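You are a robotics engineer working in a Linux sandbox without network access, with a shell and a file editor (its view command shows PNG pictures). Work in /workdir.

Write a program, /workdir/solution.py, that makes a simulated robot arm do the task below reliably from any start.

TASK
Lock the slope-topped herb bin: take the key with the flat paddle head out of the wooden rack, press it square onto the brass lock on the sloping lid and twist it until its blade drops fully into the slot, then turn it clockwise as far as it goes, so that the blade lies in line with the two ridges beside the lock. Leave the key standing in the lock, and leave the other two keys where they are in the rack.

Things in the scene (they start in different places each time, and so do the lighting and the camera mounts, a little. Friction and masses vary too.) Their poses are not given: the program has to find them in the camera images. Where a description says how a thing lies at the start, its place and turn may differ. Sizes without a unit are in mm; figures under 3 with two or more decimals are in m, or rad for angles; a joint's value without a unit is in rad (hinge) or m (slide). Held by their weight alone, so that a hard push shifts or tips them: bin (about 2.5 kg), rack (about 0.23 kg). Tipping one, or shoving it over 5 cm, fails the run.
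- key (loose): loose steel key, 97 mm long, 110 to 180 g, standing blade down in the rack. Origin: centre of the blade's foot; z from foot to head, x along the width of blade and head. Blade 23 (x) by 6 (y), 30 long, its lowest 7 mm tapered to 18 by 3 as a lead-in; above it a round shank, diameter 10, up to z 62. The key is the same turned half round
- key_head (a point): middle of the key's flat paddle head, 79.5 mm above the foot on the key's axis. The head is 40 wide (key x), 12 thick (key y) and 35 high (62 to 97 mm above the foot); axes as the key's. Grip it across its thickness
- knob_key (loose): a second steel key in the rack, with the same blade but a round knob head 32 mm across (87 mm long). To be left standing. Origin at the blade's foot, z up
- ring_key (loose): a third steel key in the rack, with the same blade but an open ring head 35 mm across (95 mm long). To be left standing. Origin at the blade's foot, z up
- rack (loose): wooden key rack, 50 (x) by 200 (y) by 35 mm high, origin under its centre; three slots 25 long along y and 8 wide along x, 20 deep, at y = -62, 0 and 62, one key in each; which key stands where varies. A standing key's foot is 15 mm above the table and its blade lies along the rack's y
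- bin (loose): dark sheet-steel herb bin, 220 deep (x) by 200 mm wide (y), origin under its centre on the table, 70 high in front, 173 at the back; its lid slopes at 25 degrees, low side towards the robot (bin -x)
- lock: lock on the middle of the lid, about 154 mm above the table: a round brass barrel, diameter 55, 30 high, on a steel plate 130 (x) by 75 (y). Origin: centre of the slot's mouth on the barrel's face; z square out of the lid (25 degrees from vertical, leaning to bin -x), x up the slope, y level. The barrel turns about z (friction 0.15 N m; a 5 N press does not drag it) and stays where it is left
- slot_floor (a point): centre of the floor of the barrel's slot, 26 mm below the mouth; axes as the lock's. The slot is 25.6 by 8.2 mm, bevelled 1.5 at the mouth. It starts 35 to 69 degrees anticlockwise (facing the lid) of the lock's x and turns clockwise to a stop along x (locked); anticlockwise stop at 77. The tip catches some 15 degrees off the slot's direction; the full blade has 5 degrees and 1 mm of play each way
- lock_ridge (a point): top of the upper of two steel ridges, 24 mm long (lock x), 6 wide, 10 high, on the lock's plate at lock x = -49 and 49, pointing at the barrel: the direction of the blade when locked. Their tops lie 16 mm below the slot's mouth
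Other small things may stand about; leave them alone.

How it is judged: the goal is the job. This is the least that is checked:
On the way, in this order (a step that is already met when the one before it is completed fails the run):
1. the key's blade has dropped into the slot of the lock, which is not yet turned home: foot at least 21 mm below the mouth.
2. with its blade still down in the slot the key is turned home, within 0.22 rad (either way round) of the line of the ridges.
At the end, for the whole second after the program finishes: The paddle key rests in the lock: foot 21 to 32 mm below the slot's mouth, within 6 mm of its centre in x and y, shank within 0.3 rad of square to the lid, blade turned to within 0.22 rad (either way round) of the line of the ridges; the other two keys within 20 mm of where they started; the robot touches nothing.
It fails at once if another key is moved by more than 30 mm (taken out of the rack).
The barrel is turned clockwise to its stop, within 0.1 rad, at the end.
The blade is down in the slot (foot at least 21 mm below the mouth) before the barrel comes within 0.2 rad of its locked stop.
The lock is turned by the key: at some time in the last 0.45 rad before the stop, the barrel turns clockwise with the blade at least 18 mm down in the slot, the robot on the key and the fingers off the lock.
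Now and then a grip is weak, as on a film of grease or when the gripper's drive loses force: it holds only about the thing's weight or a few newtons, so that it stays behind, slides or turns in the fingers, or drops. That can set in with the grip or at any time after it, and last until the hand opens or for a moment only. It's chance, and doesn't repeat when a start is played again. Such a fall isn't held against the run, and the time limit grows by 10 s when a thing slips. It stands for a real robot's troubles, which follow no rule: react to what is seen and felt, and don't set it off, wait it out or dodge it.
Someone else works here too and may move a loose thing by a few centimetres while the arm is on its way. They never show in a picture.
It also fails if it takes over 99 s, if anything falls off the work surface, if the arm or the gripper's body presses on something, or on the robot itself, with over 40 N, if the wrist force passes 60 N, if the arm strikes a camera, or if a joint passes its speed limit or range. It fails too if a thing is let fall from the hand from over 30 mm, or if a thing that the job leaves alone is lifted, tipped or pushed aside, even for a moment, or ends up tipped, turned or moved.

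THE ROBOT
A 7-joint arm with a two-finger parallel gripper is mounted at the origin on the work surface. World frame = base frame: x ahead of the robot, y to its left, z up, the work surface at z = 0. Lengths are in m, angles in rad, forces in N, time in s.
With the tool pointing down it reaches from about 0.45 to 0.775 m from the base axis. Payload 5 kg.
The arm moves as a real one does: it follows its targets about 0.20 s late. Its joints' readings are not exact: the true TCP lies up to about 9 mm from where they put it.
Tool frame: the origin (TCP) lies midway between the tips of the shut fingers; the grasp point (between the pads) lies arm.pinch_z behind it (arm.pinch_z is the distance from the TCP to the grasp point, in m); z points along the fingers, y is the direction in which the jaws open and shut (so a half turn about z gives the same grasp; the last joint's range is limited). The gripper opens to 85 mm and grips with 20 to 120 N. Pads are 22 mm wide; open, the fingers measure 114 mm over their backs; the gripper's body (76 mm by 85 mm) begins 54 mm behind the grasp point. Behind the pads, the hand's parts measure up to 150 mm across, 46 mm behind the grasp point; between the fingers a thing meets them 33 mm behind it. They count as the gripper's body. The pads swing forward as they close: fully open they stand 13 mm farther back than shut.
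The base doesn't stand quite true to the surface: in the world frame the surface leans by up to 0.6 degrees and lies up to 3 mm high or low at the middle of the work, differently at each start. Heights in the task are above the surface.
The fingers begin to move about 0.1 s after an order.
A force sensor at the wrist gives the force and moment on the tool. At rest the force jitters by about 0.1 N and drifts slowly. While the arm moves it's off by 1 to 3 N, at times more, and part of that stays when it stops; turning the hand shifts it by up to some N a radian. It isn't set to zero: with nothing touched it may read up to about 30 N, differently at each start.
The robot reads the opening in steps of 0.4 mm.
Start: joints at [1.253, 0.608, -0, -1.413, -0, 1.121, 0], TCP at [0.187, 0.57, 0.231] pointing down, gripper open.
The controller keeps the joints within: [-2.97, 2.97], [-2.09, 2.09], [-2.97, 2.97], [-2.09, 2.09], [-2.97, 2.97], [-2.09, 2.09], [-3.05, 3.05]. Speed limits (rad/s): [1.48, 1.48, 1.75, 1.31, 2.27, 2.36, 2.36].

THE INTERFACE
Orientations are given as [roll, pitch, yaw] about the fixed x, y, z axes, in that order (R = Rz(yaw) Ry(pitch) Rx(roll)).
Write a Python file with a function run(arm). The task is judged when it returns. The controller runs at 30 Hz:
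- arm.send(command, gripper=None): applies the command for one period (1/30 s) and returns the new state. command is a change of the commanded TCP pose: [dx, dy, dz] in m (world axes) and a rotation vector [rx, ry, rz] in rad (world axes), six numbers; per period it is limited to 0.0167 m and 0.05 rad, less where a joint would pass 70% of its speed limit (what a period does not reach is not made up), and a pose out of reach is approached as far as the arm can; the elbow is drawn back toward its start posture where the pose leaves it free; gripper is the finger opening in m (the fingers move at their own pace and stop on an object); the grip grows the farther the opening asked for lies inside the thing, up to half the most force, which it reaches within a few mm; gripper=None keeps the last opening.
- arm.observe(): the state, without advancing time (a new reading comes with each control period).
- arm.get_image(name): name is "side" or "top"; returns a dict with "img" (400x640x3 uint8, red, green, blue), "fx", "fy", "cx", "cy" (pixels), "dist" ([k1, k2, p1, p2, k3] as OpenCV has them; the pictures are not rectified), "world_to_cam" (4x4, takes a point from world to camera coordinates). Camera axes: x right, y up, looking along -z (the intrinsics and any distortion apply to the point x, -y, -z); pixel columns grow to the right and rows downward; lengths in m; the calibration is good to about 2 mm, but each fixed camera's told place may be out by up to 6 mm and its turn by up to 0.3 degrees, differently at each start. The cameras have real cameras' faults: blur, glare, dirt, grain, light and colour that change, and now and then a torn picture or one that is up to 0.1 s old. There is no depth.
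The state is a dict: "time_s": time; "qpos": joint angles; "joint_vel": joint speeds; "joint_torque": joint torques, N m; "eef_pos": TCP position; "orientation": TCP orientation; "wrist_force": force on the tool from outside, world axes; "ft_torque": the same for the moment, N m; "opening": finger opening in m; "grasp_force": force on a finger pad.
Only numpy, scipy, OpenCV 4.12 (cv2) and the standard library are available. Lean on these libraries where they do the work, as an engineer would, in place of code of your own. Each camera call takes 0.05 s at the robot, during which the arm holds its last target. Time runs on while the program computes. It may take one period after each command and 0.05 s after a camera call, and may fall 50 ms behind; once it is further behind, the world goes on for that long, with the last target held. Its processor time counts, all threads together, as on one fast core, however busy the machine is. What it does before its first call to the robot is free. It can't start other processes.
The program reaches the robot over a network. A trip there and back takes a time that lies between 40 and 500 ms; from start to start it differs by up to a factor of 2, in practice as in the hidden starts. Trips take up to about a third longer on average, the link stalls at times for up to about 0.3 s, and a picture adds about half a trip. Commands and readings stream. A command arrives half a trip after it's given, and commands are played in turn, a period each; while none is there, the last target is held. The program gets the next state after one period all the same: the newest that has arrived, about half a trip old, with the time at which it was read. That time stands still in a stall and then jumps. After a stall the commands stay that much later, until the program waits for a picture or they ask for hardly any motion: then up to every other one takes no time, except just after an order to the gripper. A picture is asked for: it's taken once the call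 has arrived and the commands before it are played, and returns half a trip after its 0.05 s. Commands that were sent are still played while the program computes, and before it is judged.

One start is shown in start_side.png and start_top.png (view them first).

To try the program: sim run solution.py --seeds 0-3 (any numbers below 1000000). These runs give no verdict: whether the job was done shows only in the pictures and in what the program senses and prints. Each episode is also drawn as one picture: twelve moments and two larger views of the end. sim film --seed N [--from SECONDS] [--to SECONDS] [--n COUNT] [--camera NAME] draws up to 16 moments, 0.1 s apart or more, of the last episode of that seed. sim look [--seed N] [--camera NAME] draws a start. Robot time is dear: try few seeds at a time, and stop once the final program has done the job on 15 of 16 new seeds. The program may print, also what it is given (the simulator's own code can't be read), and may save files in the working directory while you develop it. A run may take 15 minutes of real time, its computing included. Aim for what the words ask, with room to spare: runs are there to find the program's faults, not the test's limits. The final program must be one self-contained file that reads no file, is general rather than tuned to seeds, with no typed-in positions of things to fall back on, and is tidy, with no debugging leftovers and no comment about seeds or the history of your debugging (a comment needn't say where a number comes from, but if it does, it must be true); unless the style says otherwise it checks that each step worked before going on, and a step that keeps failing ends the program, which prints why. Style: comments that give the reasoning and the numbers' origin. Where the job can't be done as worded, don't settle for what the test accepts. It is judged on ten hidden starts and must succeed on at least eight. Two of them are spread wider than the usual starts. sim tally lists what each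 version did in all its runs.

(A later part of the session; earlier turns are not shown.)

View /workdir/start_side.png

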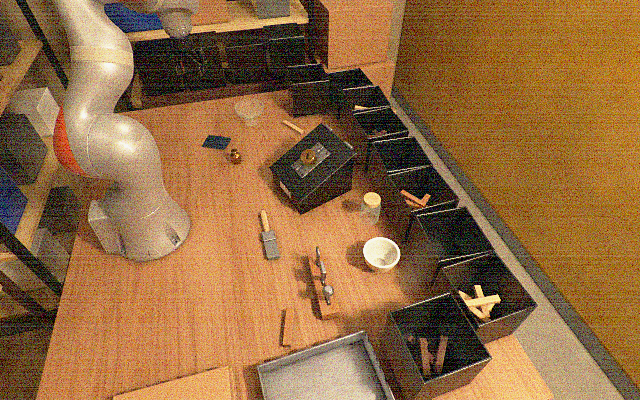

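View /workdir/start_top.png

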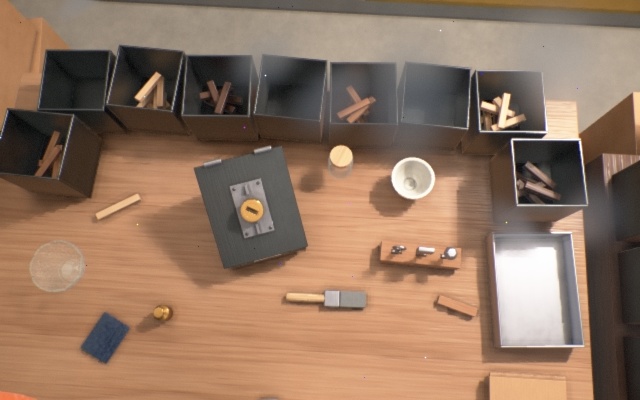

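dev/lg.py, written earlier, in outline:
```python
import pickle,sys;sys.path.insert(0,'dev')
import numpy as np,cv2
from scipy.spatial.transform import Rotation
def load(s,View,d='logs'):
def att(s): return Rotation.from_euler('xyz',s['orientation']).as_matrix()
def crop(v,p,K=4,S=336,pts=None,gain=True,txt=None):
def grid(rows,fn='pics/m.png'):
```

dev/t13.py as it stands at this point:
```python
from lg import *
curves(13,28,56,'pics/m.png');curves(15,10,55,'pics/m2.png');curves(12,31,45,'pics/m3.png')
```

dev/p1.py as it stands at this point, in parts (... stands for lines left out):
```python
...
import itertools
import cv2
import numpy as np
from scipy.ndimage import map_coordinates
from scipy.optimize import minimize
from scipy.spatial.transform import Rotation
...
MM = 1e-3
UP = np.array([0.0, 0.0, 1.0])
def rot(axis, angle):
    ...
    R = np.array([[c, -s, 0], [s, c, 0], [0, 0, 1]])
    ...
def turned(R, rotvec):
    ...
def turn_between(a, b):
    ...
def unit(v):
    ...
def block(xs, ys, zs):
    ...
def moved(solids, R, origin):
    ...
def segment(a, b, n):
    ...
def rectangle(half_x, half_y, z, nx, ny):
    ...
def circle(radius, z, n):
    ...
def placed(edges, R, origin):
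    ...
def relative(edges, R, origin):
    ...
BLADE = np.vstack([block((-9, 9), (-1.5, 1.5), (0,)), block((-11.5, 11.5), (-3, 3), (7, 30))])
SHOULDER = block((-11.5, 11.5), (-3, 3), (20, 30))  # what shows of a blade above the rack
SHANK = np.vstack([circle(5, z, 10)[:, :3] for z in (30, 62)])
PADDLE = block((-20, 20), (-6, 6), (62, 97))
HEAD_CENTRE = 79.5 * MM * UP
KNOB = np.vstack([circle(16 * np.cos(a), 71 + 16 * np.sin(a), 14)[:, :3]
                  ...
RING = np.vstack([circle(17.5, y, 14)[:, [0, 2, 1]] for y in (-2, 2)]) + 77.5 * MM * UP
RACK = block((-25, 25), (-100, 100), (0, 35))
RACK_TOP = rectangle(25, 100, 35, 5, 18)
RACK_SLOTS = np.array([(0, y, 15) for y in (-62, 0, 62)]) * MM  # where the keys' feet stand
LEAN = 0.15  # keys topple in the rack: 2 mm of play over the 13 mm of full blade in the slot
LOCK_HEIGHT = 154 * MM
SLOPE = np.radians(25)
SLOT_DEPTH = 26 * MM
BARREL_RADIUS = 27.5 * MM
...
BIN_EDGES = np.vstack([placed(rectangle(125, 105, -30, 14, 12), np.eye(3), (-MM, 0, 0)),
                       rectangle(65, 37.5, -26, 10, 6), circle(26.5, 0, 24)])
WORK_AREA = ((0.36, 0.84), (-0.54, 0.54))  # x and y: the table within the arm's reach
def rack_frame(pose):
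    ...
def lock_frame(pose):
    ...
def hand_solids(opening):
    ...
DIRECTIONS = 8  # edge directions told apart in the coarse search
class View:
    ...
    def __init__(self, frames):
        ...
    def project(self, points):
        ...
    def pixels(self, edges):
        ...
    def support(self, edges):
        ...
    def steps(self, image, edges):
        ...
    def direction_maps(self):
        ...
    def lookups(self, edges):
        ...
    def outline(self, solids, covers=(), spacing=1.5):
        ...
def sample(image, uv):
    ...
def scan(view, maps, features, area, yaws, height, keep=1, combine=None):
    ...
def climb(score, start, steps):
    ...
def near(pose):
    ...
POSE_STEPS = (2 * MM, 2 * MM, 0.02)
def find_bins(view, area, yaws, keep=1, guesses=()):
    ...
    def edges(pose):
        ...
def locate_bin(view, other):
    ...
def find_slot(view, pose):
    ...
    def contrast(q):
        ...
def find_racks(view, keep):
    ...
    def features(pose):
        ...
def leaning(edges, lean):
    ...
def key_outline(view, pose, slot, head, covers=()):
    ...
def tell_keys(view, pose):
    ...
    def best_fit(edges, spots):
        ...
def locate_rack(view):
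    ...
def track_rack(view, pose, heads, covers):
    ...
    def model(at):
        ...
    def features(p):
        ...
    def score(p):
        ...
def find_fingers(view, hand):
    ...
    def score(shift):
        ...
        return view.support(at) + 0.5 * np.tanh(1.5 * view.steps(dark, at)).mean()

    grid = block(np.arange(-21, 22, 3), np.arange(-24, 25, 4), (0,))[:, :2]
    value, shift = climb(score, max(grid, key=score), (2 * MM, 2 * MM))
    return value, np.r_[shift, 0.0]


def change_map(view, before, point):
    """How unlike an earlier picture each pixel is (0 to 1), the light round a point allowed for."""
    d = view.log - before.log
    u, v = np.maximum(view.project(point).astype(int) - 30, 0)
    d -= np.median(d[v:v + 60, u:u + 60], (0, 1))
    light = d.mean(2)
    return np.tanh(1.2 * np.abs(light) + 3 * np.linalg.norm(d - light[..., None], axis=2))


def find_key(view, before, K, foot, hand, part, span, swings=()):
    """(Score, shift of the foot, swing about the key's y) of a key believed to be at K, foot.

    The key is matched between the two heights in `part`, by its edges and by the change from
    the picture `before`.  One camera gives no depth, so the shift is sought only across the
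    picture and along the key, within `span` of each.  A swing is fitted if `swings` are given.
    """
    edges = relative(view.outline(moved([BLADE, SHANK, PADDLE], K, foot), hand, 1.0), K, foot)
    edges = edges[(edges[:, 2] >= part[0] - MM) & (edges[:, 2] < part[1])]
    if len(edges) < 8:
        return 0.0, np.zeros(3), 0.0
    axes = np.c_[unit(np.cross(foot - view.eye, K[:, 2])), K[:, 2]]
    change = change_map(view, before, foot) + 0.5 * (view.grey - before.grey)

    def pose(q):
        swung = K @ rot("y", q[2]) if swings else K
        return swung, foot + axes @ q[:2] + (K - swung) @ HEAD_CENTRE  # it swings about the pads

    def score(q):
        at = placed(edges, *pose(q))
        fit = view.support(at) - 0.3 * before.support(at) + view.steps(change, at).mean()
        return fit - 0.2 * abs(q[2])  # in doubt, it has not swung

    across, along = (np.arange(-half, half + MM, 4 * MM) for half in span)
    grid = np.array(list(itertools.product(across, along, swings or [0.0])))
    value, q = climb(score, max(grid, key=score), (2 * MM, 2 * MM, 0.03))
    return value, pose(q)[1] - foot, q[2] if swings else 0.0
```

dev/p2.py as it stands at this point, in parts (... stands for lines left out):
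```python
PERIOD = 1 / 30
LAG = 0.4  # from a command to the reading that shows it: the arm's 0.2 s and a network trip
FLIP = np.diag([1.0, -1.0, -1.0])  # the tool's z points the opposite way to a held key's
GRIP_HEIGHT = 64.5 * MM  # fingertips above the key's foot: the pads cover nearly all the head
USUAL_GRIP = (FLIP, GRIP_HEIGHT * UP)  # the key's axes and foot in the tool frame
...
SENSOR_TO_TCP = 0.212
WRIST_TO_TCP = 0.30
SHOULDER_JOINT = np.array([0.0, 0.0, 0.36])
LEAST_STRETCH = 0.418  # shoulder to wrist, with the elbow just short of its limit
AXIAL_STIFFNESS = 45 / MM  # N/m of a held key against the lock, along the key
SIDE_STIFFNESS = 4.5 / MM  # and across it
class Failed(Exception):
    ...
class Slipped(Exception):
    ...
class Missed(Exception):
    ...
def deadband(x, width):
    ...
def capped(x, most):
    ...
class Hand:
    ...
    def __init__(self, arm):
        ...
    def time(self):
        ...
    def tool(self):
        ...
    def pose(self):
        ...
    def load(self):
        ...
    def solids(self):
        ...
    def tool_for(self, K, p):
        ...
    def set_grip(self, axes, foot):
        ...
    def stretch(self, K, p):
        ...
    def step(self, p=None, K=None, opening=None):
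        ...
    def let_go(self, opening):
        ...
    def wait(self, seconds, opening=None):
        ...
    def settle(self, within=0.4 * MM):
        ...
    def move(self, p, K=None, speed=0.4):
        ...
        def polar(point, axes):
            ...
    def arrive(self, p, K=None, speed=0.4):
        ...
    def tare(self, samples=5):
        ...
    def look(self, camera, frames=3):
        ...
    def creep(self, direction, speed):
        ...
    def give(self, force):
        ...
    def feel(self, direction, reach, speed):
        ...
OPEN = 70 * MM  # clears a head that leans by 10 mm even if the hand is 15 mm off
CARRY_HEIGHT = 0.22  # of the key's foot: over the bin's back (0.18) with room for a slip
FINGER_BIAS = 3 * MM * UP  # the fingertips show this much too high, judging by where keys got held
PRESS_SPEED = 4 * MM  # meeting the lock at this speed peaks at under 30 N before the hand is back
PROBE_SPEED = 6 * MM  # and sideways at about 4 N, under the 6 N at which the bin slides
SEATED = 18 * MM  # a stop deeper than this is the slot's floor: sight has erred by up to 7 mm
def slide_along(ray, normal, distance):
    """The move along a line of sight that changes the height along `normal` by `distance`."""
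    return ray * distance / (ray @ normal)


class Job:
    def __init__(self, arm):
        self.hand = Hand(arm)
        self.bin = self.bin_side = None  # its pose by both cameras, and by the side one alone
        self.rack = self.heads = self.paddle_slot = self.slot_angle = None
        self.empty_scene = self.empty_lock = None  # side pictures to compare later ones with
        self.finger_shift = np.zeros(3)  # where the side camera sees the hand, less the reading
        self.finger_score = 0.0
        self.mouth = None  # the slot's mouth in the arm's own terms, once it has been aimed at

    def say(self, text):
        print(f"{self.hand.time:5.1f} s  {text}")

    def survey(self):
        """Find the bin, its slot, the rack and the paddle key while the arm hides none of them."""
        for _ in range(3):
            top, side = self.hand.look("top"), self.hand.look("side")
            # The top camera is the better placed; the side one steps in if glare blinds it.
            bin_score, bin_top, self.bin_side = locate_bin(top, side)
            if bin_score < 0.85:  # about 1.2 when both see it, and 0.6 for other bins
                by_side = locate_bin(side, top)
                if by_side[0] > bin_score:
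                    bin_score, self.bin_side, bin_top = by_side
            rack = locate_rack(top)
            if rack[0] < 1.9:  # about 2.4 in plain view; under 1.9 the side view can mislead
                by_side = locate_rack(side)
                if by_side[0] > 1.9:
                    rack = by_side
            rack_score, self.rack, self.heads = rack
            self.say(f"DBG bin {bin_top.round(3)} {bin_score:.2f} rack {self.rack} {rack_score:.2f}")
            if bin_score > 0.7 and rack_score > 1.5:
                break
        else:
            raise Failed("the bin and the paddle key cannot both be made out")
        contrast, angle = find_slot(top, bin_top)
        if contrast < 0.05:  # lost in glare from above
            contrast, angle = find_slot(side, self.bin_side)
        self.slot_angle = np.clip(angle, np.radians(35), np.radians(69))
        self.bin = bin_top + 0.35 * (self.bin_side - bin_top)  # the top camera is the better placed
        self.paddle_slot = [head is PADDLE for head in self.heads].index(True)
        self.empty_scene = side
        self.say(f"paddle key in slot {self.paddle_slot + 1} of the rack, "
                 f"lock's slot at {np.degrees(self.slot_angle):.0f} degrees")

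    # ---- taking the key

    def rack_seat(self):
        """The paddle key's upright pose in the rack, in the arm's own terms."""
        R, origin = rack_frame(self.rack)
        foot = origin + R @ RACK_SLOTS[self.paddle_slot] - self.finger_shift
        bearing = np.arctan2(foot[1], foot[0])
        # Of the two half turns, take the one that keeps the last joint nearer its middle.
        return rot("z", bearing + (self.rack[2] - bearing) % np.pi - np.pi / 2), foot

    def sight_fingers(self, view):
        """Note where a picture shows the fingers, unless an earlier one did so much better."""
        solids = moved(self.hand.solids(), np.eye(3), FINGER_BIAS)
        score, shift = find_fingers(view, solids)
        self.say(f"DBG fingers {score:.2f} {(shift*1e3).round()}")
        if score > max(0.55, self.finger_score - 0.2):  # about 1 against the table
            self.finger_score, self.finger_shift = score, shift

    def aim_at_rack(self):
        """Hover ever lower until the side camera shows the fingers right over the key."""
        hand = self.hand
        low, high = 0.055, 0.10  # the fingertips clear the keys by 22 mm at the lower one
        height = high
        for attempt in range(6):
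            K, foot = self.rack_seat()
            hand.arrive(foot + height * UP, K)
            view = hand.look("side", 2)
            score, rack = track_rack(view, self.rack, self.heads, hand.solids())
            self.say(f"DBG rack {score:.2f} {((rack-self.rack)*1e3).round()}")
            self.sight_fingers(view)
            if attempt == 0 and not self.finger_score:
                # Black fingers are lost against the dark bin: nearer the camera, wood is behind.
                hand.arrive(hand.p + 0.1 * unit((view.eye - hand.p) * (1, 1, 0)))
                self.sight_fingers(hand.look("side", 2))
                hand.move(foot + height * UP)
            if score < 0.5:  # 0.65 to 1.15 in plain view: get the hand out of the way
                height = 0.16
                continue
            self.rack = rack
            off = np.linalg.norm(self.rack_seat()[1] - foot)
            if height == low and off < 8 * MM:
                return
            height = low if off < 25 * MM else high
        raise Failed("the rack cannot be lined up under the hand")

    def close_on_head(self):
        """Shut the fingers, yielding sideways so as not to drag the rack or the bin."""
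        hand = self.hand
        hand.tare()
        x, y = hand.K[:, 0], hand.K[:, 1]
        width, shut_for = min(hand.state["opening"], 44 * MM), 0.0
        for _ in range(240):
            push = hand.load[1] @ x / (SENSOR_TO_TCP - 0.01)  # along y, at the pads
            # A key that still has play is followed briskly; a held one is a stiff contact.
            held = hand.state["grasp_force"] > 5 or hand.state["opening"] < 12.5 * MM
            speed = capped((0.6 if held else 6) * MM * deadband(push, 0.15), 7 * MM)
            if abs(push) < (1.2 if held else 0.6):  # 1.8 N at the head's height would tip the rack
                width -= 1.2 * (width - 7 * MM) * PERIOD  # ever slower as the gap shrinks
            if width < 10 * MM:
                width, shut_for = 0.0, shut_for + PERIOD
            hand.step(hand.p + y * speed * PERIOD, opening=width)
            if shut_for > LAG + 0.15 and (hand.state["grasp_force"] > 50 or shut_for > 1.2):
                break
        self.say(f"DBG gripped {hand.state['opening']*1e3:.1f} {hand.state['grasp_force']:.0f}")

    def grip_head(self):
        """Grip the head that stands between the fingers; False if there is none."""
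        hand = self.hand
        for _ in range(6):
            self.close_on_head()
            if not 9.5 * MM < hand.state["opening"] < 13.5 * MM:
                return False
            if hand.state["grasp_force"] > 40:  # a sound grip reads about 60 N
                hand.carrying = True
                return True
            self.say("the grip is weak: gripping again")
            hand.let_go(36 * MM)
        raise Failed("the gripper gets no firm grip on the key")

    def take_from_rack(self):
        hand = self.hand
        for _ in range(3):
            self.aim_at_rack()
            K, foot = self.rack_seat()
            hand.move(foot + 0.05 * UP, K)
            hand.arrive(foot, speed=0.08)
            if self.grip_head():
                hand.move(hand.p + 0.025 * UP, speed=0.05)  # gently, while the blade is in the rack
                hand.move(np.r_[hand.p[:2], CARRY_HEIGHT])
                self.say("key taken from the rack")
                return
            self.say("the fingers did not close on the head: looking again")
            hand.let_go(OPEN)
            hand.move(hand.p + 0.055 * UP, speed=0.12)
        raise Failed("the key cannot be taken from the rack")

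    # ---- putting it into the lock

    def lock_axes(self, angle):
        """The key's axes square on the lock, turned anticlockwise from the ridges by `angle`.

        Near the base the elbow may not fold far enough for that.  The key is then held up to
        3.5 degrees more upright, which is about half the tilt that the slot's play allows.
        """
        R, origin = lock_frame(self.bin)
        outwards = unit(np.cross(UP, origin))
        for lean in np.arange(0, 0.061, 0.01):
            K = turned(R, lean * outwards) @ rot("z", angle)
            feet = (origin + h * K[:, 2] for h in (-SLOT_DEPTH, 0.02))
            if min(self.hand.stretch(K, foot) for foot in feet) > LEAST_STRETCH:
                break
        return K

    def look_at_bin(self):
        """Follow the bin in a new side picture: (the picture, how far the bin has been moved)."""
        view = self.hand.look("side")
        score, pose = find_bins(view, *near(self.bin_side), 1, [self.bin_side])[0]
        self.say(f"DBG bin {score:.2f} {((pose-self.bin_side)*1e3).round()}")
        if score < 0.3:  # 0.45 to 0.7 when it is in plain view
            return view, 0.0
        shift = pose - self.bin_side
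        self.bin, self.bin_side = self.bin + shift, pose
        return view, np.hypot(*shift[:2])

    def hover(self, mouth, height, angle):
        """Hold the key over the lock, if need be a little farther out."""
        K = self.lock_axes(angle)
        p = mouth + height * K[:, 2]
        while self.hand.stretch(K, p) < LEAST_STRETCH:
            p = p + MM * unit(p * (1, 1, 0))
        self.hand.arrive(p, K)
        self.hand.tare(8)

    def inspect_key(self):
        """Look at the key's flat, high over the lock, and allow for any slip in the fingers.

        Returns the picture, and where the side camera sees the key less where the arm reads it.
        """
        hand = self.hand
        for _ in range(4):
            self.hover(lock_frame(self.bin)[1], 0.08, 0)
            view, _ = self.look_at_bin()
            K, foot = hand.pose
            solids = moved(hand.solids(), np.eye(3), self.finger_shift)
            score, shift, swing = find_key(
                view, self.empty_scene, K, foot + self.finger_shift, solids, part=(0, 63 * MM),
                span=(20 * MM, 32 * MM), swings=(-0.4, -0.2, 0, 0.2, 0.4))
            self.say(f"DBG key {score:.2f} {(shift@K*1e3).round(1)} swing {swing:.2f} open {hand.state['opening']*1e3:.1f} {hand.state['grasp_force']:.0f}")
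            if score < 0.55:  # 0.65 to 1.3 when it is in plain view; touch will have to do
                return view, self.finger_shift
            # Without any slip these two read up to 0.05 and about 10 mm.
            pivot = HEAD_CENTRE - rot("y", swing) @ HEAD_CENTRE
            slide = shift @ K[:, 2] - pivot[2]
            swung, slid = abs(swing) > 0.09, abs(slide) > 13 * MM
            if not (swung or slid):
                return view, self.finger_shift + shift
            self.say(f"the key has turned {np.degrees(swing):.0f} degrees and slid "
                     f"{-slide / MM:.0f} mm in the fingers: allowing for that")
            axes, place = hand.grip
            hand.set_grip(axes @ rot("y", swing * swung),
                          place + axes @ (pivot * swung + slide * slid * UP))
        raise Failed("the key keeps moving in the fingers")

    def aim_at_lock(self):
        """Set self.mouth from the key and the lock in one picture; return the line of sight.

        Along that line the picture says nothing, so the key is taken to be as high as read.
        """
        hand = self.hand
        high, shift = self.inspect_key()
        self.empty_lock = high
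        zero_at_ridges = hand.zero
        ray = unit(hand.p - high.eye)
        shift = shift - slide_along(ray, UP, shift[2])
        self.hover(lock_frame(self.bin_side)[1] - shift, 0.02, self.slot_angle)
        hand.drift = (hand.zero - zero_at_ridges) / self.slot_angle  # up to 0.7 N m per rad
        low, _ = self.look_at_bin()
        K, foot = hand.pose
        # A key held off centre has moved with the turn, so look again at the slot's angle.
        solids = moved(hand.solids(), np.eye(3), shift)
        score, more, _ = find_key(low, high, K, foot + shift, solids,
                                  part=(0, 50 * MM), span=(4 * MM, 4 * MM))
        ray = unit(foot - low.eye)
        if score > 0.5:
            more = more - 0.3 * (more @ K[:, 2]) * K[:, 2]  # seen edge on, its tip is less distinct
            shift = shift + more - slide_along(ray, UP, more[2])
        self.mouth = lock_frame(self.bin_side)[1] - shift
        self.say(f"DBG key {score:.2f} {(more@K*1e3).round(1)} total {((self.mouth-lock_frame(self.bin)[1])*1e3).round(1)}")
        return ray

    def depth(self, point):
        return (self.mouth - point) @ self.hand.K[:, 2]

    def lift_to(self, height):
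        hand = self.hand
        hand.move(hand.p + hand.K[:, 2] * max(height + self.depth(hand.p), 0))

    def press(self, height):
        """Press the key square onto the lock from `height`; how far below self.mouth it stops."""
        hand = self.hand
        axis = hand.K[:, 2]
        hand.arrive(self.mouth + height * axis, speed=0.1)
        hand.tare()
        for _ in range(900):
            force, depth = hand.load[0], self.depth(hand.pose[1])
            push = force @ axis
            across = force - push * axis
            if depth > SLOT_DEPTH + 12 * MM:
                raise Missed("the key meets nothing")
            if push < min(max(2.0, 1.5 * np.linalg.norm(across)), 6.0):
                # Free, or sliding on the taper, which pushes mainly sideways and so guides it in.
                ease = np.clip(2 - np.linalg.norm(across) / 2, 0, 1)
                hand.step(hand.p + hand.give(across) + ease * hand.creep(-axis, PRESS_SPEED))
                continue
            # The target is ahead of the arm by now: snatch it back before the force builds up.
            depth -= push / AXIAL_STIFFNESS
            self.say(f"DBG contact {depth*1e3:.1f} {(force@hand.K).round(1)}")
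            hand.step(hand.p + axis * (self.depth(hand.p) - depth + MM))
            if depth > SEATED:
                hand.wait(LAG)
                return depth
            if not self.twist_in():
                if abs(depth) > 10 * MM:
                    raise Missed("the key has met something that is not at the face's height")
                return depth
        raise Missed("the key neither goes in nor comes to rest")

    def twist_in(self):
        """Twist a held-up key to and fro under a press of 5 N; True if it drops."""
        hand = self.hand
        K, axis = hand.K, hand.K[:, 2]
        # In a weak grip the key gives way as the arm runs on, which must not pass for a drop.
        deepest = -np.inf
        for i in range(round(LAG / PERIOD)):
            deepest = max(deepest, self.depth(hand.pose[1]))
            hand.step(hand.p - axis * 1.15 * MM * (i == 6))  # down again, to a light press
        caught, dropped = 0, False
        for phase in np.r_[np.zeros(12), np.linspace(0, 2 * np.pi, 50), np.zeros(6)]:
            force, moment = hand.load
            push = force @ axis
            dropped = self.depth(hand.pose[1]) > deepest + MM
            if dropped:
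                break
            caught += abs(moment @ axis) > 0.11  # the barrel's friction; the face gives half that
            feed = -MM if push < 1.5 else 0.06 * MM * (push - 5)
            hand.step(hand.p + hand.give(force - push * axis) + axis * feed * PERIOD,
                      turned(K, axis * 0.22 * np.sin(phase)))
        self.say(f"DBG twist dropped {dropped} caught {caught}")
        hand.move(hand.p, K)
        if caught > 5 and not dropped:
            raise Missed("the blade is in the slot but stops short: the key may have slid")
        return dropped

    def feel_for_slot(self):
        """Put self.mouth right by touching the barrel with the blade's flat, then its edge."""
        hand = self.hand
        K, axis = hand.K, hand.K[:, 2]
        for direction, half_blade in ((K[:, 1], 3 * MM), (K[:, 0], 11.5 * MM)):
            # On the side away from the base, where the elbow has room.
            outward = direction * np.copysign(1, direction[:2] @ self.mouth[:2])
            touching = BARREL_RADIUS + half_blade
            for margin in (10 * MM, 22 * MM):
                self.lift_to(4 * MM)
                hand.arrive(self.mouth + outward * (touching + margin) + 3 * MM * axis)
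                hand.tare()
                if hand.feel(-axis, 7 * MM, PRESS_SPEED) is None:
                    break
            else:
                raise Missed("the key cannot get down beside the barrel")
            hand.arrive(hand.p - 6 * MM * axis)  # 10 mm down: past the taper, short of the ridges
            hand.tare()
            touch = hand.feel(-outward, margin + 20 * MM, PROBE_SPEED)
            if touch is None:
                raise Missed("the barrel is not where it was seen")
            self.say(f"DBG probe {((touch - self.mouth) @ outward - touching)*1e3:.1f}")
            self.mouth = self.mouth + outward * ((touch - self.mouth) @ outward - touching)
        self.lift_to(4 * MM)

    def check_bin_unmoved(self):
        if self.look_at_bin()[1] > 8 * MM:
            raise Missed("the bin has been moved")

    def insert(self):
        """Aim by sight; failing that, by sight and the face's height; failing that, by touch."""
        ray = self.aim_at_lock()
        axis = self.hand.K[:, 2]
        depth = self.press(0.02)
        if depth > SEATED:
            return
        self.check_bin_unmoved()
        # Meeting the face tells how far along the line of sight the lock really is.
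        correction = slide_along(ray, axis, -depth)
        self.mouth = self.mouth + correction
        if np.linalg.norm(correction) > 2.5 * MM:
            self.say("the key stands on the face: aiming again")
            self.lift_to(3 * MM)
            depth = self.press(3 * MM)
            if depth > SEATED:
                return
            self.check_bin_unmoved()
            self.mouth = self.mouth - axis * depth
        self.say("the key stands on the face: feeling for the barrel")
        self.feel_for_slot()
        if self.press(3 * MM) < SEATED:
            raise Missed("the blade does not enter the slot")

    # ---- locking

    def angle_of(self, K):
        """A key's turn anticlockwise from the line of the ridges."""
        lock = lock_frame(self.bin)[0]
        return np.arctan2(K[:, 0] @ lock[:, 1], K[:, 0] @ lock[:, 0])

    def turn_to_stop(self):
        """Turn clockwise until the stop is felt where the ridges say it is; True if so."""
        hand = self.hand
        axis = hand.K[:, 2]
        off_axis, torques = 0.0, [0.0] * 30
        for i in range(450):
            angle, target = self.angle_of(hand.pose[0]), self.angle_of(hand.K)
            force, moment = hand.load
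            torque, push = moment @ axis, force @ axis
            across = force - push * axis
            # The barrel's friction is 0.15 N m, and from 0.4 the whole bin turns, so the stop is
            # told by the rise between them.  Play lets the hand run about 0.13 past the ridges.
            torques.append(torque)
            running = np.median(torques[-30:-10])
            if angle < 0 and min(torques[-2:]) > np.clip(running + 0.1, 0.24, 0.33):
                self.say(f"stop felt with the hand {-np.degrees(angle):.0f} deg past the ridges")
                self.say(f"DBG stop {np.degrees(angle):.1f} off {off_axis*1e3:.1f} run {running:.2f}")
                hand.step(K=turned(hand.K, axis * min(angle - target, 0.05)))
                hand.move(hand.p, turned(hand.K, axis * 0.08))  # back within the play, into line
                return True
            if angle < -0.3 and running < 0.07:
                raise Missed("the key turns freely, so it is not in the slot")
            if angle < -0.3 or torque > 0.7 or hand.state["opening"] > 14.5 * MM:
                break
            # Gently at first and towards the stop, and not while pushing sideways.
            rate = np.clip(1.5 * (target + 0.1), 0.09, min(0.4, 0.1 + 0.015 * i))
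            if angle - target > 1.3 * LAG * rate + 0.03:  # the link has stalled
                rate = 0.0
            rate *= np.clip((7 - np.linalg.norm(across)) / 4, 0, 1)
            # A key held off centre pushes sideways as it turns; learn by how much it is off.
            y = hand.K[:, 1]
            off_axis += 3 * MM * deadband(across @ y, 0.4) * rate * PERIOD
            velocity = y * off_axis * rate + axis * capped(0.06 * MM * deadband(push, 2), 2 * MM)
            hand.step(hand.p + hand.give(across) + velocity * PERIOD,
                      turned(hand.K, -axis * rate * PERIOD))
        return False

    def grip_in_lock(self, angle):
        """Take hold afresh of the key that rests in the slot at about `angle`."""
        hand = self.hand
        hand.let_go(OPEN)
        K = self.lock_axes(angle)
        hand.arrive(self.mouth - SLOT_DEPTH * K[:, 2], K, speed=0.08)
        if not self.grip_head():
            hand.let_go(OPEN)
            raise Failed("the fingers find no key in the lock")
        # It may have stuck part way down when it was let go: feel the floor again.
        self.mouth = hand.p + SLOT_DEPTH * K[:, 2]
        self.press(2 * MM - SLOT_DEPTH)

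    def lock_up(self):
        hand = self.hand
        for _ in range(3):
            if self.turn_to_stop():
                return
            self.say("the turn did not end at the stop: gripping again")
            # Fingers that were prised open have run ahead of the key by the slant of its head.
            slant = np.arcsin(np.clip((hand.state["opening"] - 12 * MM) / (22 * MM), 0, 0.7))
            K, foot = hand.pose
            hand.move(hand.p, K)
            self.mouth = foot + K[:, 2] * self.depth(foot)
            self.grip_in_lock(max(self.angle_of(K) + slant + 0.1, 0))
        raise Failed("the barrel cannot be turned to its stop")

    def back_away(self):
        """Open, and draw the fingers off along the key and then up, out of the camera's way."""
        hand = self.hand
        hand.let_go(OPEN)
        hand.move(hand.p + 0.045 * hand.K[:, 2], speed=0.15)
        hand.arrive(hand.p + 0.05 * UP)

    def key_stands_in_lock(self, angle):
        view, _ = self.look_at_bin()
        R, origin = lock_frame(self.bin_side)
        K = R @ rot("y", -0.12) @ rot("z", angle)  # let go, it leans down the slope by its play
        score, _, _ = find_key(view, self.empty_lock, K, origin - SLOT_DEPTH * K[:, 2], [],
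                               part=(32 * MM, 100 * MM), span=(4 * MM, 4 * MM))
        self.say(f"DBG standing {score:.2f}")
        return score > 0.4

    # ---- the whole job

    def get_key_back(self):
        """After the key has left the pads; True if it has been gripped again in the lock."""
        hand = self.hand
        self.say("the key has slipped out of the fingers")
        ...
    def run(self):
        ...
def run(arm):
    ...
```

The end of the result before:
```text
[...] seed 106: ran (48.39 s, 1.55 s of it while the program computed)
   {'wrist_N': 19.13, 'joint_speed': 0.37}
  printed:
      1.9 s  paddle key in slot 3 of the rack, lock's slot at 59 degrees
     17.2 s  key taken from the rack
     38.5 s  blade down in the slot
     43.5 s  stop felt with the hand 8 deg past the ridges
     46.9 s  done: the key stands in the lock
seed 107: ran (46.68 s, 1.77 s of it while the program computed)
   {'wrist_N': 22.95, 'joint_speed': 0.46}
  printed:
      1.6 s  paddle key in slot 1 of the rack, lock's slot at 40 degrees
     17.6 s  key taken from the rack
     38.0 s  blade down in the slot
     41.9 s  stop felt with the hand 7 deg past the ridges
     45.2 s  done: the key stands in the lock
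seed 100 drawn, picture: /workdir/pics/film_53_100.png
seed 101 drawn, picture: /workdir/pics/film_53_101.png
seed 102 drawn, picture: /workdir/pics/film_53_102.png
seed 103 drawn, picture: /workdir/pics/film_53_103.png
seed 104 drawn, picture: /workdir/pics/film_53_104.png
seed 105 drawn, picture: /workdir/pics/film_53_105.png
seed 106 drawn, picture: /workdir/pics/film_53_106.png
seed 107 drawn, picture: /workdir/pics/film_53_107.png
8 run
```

```bash
cd /workdir; cat > dev/ends.py <<'E'
import cv2,numpy as np,sys,glob
out=[]
for s in range(int(sys.argv[1]),int(sys.argv[2])+1):
    im=cv2.imread(sorted(glob.glob(f'pics/film_*_{s}.png'))[-1])[675:]
    a=cv2.resize(im[130:350,60:540],None,fx=1.3,fy=1.3,interpolation=cv2.INTER_CUBIC);b=cv2.resize(im[120:340,830:1020],None,fx=1.3,fy=1.3,interpolation=cv2.INTER_CUBIC)
    c=np.hstack([a,b]);c=np.clip(c*min(2.5,240/np.percentile(c,98)),0,255).astype(np.uint8);cv2.putText(c,str(s),(5,20),0,.7,(0,255,255),2);out.append(c)
cv2.imwrite('pics/m.png',np.vstack([np.hstack(out[i:i+2]) for i in range(0,len(out),2)]))
E
python3 dev/ends.py 100 107; sim film --seed 102 --from 7 --to 24 --n 12
```

View /workdir/pics/m.png

```text
picture: /workdir/pics/part_2_102.png
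```

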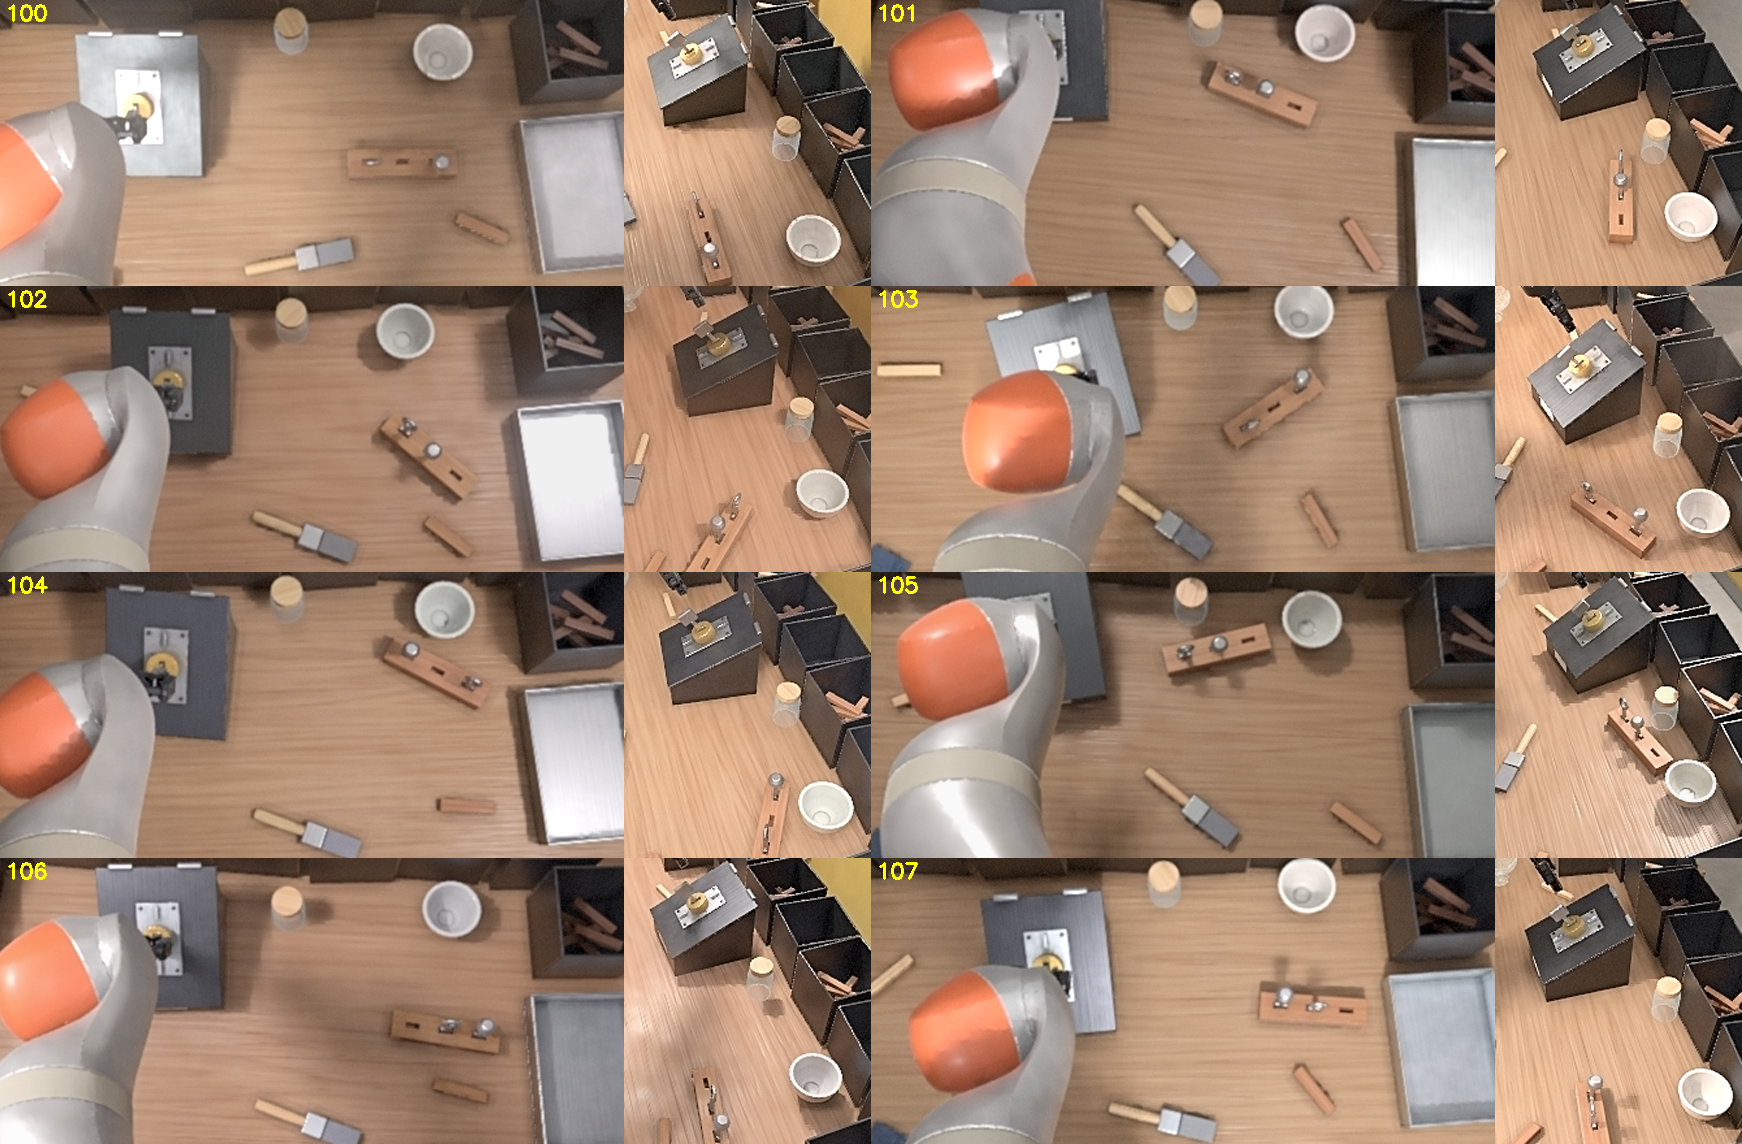

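View /workdir/pics/part_2_102.png

```bash
cd /workdir; sim run solution.py --seeds 108-115 | tee dev/f2.txt | sed 's/peaks (forces.*limit)://' | grep -v drawn; python3 dev/ends.py 108 115
```

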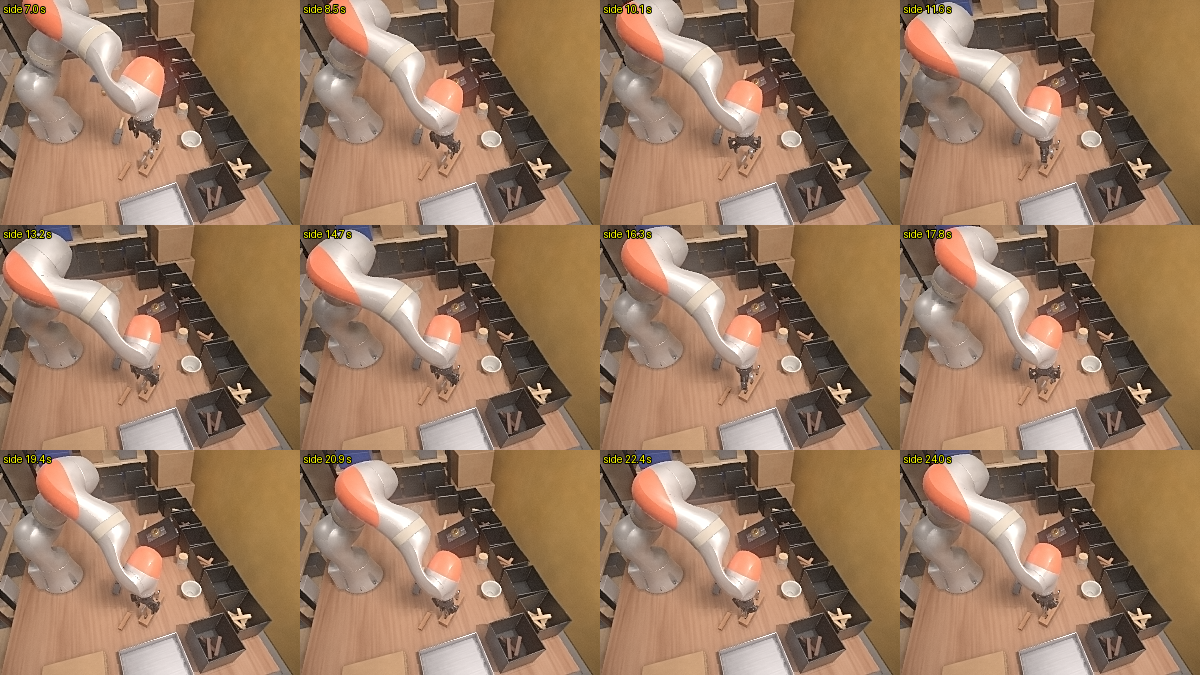

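```text
seed 108: ran (43.89 s, 1.6 s of it while the program computed)
   {'wrist_N': 22.61, 'joint_speed': 0.39}; upsets: ['bin was moved 27 mm at 20.5 s']
  printed:
      1.3 s  paddle key in slot 2 of the rack, lock's slot at 46 degrees
     15.8 s  key taken from the rack
     34.8 s  blade down in the slot
     39.4 s  stop felt with the hand 8 deg past the ridges
    Stopped: the key was let go in the lock, but the camera does not show it there
seed 109: ran (65.49 s, 1.68 s of it while the program computed)
   {'wrist_N': 22.87, 'joint_speed': 0.42}
  printed:
      1.4 s  paddle key in slot 1 of the rack, lock's slot at 64 degrees
     15.9 s  key taken from the rack
     34.5 s  the blade is in the slot but stops short: the key may have slid: trying again
     55.6 s  blade down in the slot
     60.8 s  stop felt with the hand 8 deg past the ridges
     64.1 s  done: the key stands in the lock
seed 110: ran (45.31 s, 1.33 s of it while the program computed)
   {'wrist_N': 26.14, 'joint_speed': 0.39}
  printed:
      1.5 s  paddle key in slot 2 of the rack, lock's slot at 42 degrees
     16.2 s  key taken from the rack
     36.4 s  blade down in the slot
     40.5 s  stop felt with the hand 8 deg past the ridges
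     43.9 s  done: the key stands in the lock
seed 111: ran (65.17 s, 1.52 s of it while the program computed)
   {'wrist_N': 24.83, 'joint_speed': 0.44}
  printed:
      1.5 s  paddle key in slot 1 of the rack, lock's slot at 60 degrees
     16.7 s  key taken from the rack
     33.8 s  the key stands on the face: feeling for the barrel
     55.7 s  blade down in the slot
     60.5 s  stop felt with the hand 7 deg past the ridges
     63.7 s  done: the key stands in the lock
seed 112: ran (48.6 s, 1.32 s of it while the program computed)
   {'wrist_N': 27.16, 'joint_speed': 0.42}
  printed:
      1.2 s  paddle key in slot 3 of the rack, lock's slot at 59 degrees
     17.9 s  key taken from the rack
     39.1 s  blade down in the slot
     44.1 s  stop felt with the hand 8 deg past the ridges
     47.2 s  done: the key stands in the lock
seed 113: ran (44.45 s, 1.46 s of it while the program computed)
   {'wrist_N': 21.99, 'joint_speed': 0.4}
  printed:
      1.3 s  paddle key in slot 3 of the rack, lock's slot at 59 degrees
     15.8 s  key taken from the rack
     35.2 s  blade down in the slot
     39.9 s  stop felt with the hand 8 deg past the ridges
     43.0 s  done: the key stands in the lock
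seed 114: ran (49.53 s, 1.52 s of it while the program computed)
   {'wrist_N': 21.36, 'joint_speed': 0.37}
  printed:
      1.3 s  paddle key in slot 2 of the rack, lock's slot at 46 degrees
     15.2 s  the grip is weak: gripping again
     20.2 s  key taken from the rack
     40.9 s  blade down in the slot
     45.0 s  stop felt with the hand 7 deg past the ridges
     48.1 s  done: the key stands in the lock
seed 115: ran (42.35 s, 1.68 s of it while the program computed)
   {'wrist_N': 16.95, 'joint_speed': 0.5}
  printed:
      1.3 s  paddle key in slot 2 of the rack, lock's slot at 36 degrees
     14.8 s  key taken from the rack
     34.1 s  blade down in the slot
     37.8 s  stop felt with the hand 7 deg past the ridges
     40.9 s  done: the key stands in the lock
8 run
```

View /workdir/pics/m.png

```bash
cd /workdir; python3 -c "
import cv2,glob,numpy as np
o=[cv2.resize(cv2.imread(sorted(glob.glob(f'pics/film_*_{s}.png'))[-1])[675:][105:215,830:960],None,fx=6,fy=6,interpolation=cv2.INTER_CUBIC) for s in (108,109)]
cv2.imwrite('pics/m2.png',np.hstack(o))"
```

View /workdir/pics/m2.png

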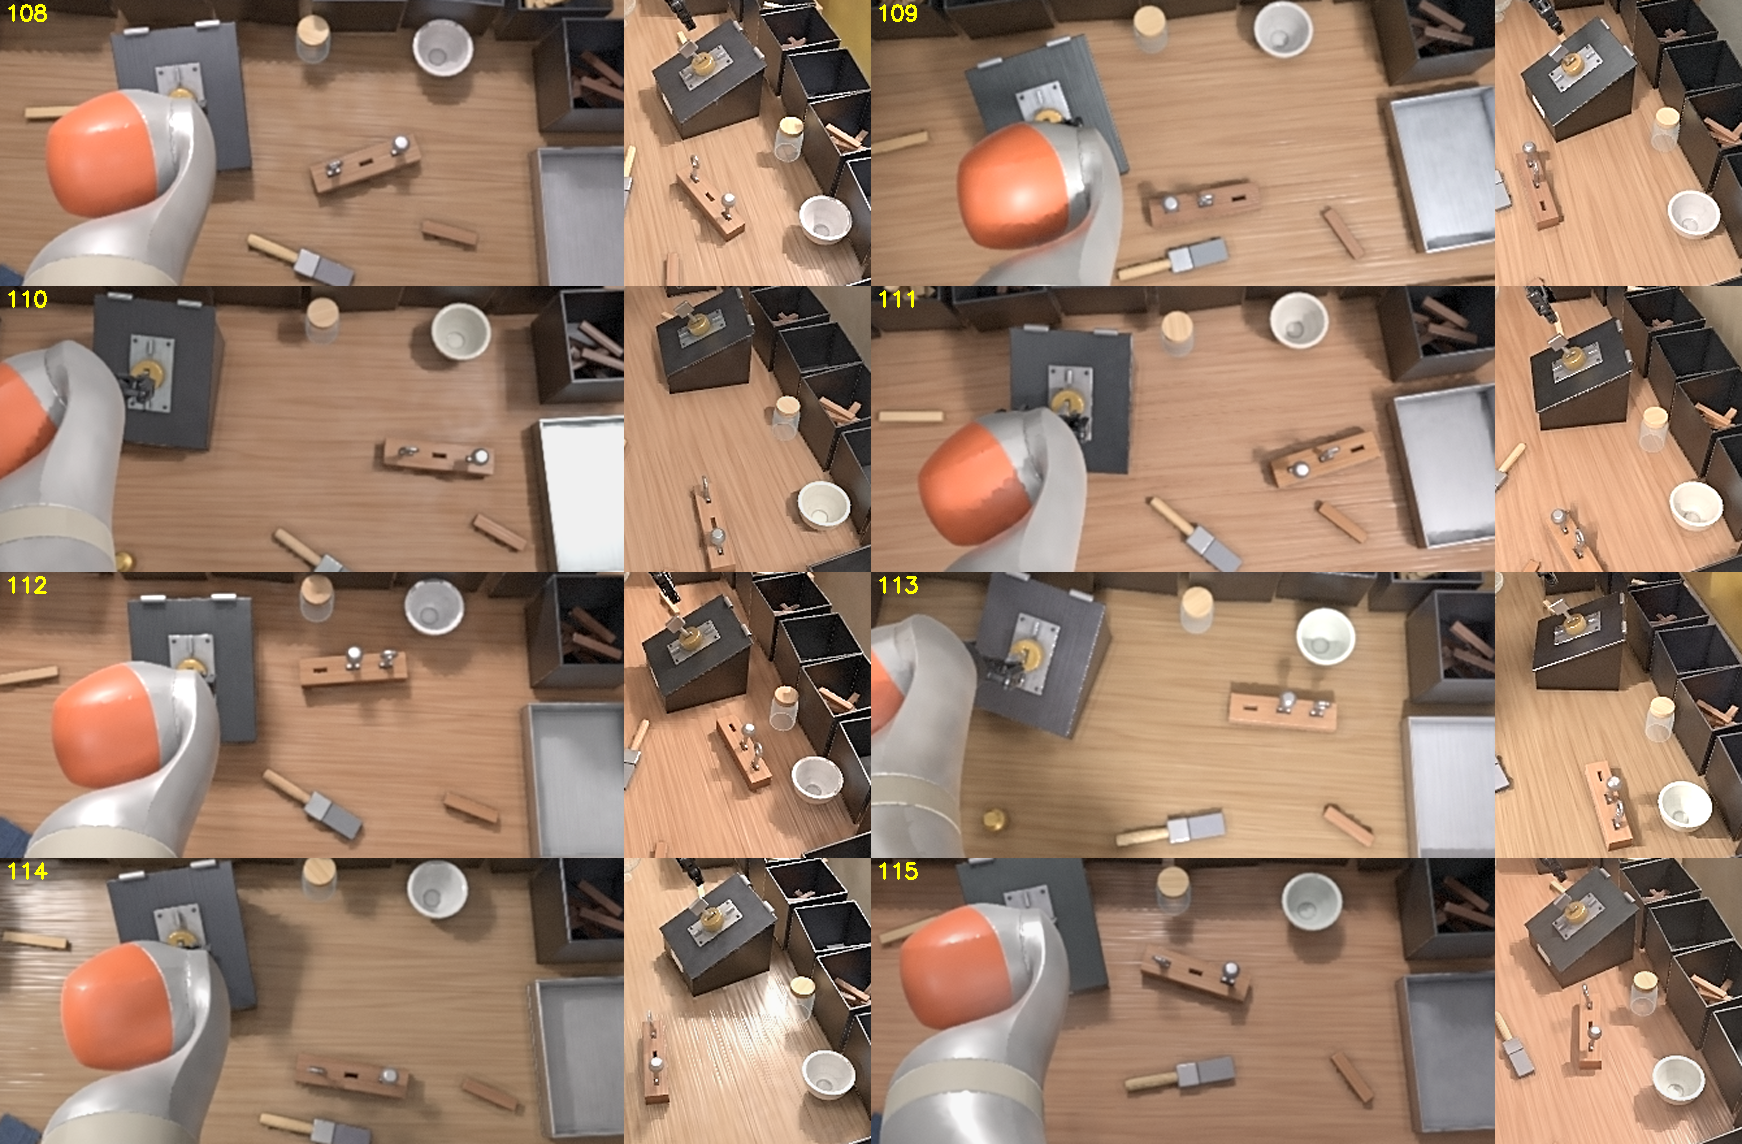

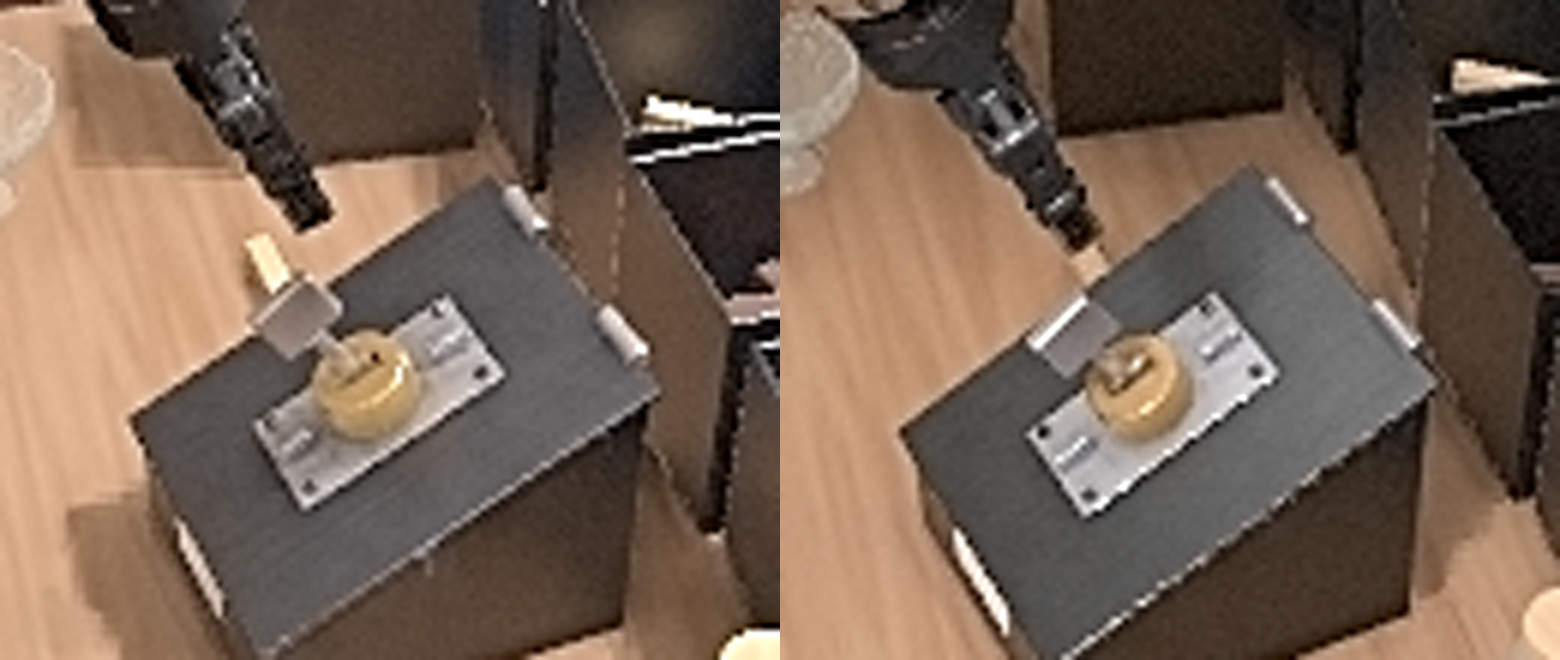

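```bash
cd /workdir; python3 - <<'E'
def rep(s,a,b):
    assert s.count(a)==1,a
    return s.replace(a,b)
def between(s,a,b,new):
    i=s.index(a);j=s.index(b,i);return s[:i]+new+s[j:]
s=open('dev/p1.py').read()
s=rep(s,"def change_map(",'''def standing_key_support(view, pose, angle):
    """Edge support for the paddle key resting in the lock at `angle` from the ridges."""
    R, origin = lock_frame(pose)
    K = R @ rot("y", -0.12) @ rot("z", angle)  # let go, it leans down the slope by its play
    edges = view.outline(moved([SHANK, PADDLE], K, origin - SLOT_DEPTH * K[:, 2]), spacing=1.0)
    shifts = block(range(-6, 7, 2), (0,), range(-6, 11, 2)) @ R.T
    return max(view.support(placed(edges, np.eye(3), shift)) for shift in shifts)


def change_map(''')
s=rep(s,"def find_key(view, before, K, foot, hand, part, span, swings=()):","def find_key(view, before, K, foot, hand, length, span, swings=()):")
s=rep(s,'''    The key is matched between the two heights in `part`, by its edges and by the change from
    the picture `before`.''','''    The lowest `length` of the key in the hand is matched, by its edges and by the change from
    the picture `before`.''')
s=rep(s,"edges[(edges[:, 2] >= part[0] - MM) & (edges[:, 2] < part[1])]","edges[edges[:, 2] < length]")
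open('dev/p1.py','w').write(s)
s=open('dev/p2.py').read()
s=rep(s,"part=(0, 63 * MM)","length=63 * MM");s=rep(s,"part=(0, 50 * MM)","length=50 * MM")
s=between(s,"        R, origin = lock_frame(self.bin_side)\n        K = R @ rot(\"y\", -0.12)","    # ---- the whole job","        return standing_key_support(view, self.bin_side, angle) > 0.33\n\n")
s=rep(s,"        self.empty_lock = high\n","")
s=rep(s,"self.empty_scene = self.empty_lock = None  # side pictures to compare later ones with","self.empty_scene = None  # the first side picture, to compare later ones with\n        self.doubted_grip = False")
s=rep(s,"self.rack = self.heads = self.paddle_slot = self.slot_angle = None","self.rack = self.heads = self.paddle_slot = self.quarter_turn = self.slot_angle = None")
s=rep(s,'''        self.empty_scene = side
''','''        # The head can be gripped either way round: settle once on the way that keeps the last
        # joint nearer its middle.
        bearing = np.arctan2(self.rack[1], self.rack[0])
        self.quarter_turn = np.copysign(np.pi / 2, bearing - self.rack[2])
        self.empty_scene = side
''')
s=between(s,"        bearing = np.arctan2(foot[1], foot[0])\n","    def sight_fingers",'''        return R @ rot("z", self.quarter_turn), foot

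''')
s=rep(s,'''        if caught > 5 and not dropped:
            raise''','''        if caught > 5 and not dropped and not self.doubted_grip:
            self.doubted_grip = True  # once only, as the bevel can feel the same
            raise''')
open('dev/p2.py','w').write(s)
E
cat dev/p1.py dev/p2.py > dev/b.py
cat > dev/t19.py <<'E'
from lg import *;from b import *
for s in list(range(3,28)):
    if s==26: continue
    log,P=load(s,View);b=locate_bin(P[0][2],P[1][2])[2];v=P[-1][2];c=find_bins(v,*near(b),1,[b])[0][1]
    print(s,'%.2f'%standing_key_support(v,c,0),'empty %.2f %.2f'%(standing_key_support(P[1][2],b,0),standing_key_support(P[1][2],b,.9)),end=' | ')
E
python3 dev/t19.py
```

```text
3 0.32 empty 0.26 0.13 | 4 0.32 empty 0.10 0.10 | 5 0.47 empty 0.18 0.09 | 6 0.33 empty 0.12 0.11 | 7 0.37 empty 0.17 0.12 | 8 0.41 empty 0.31 0.10 | 9 0.30 empty 0.23 0.20 | 10 0.31 empty 0.15 0.14 | 11 0.38 empty 0.30 0.14 | 12 0.40 empty 0.20 0.12 | 13 0.33 empty 0.15 0.13 | 14 0.35 empty 0.12 0.10 | 15 0.50 empty 0.25 0.16 | 16 0.32 empty 0.31 0.08 | 17 0.37 empty 0.10 0.13 | 18 0.29 empty 0.14 0.15 | 19 0.37 empty 0.21 0.13 | 20 0.50 empty 0.17 0.11 | 21 0.23 empty 0.22 0.11 | 22 0.32 empty 0.32 0.08 | 23 0.38 empty 0.12 0.12 | 24 0.39 empty 0.21 0.10 | 25 0.45 empty 0.26 0.15 | 27 0.46 empty 0.16 0.13 |
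```

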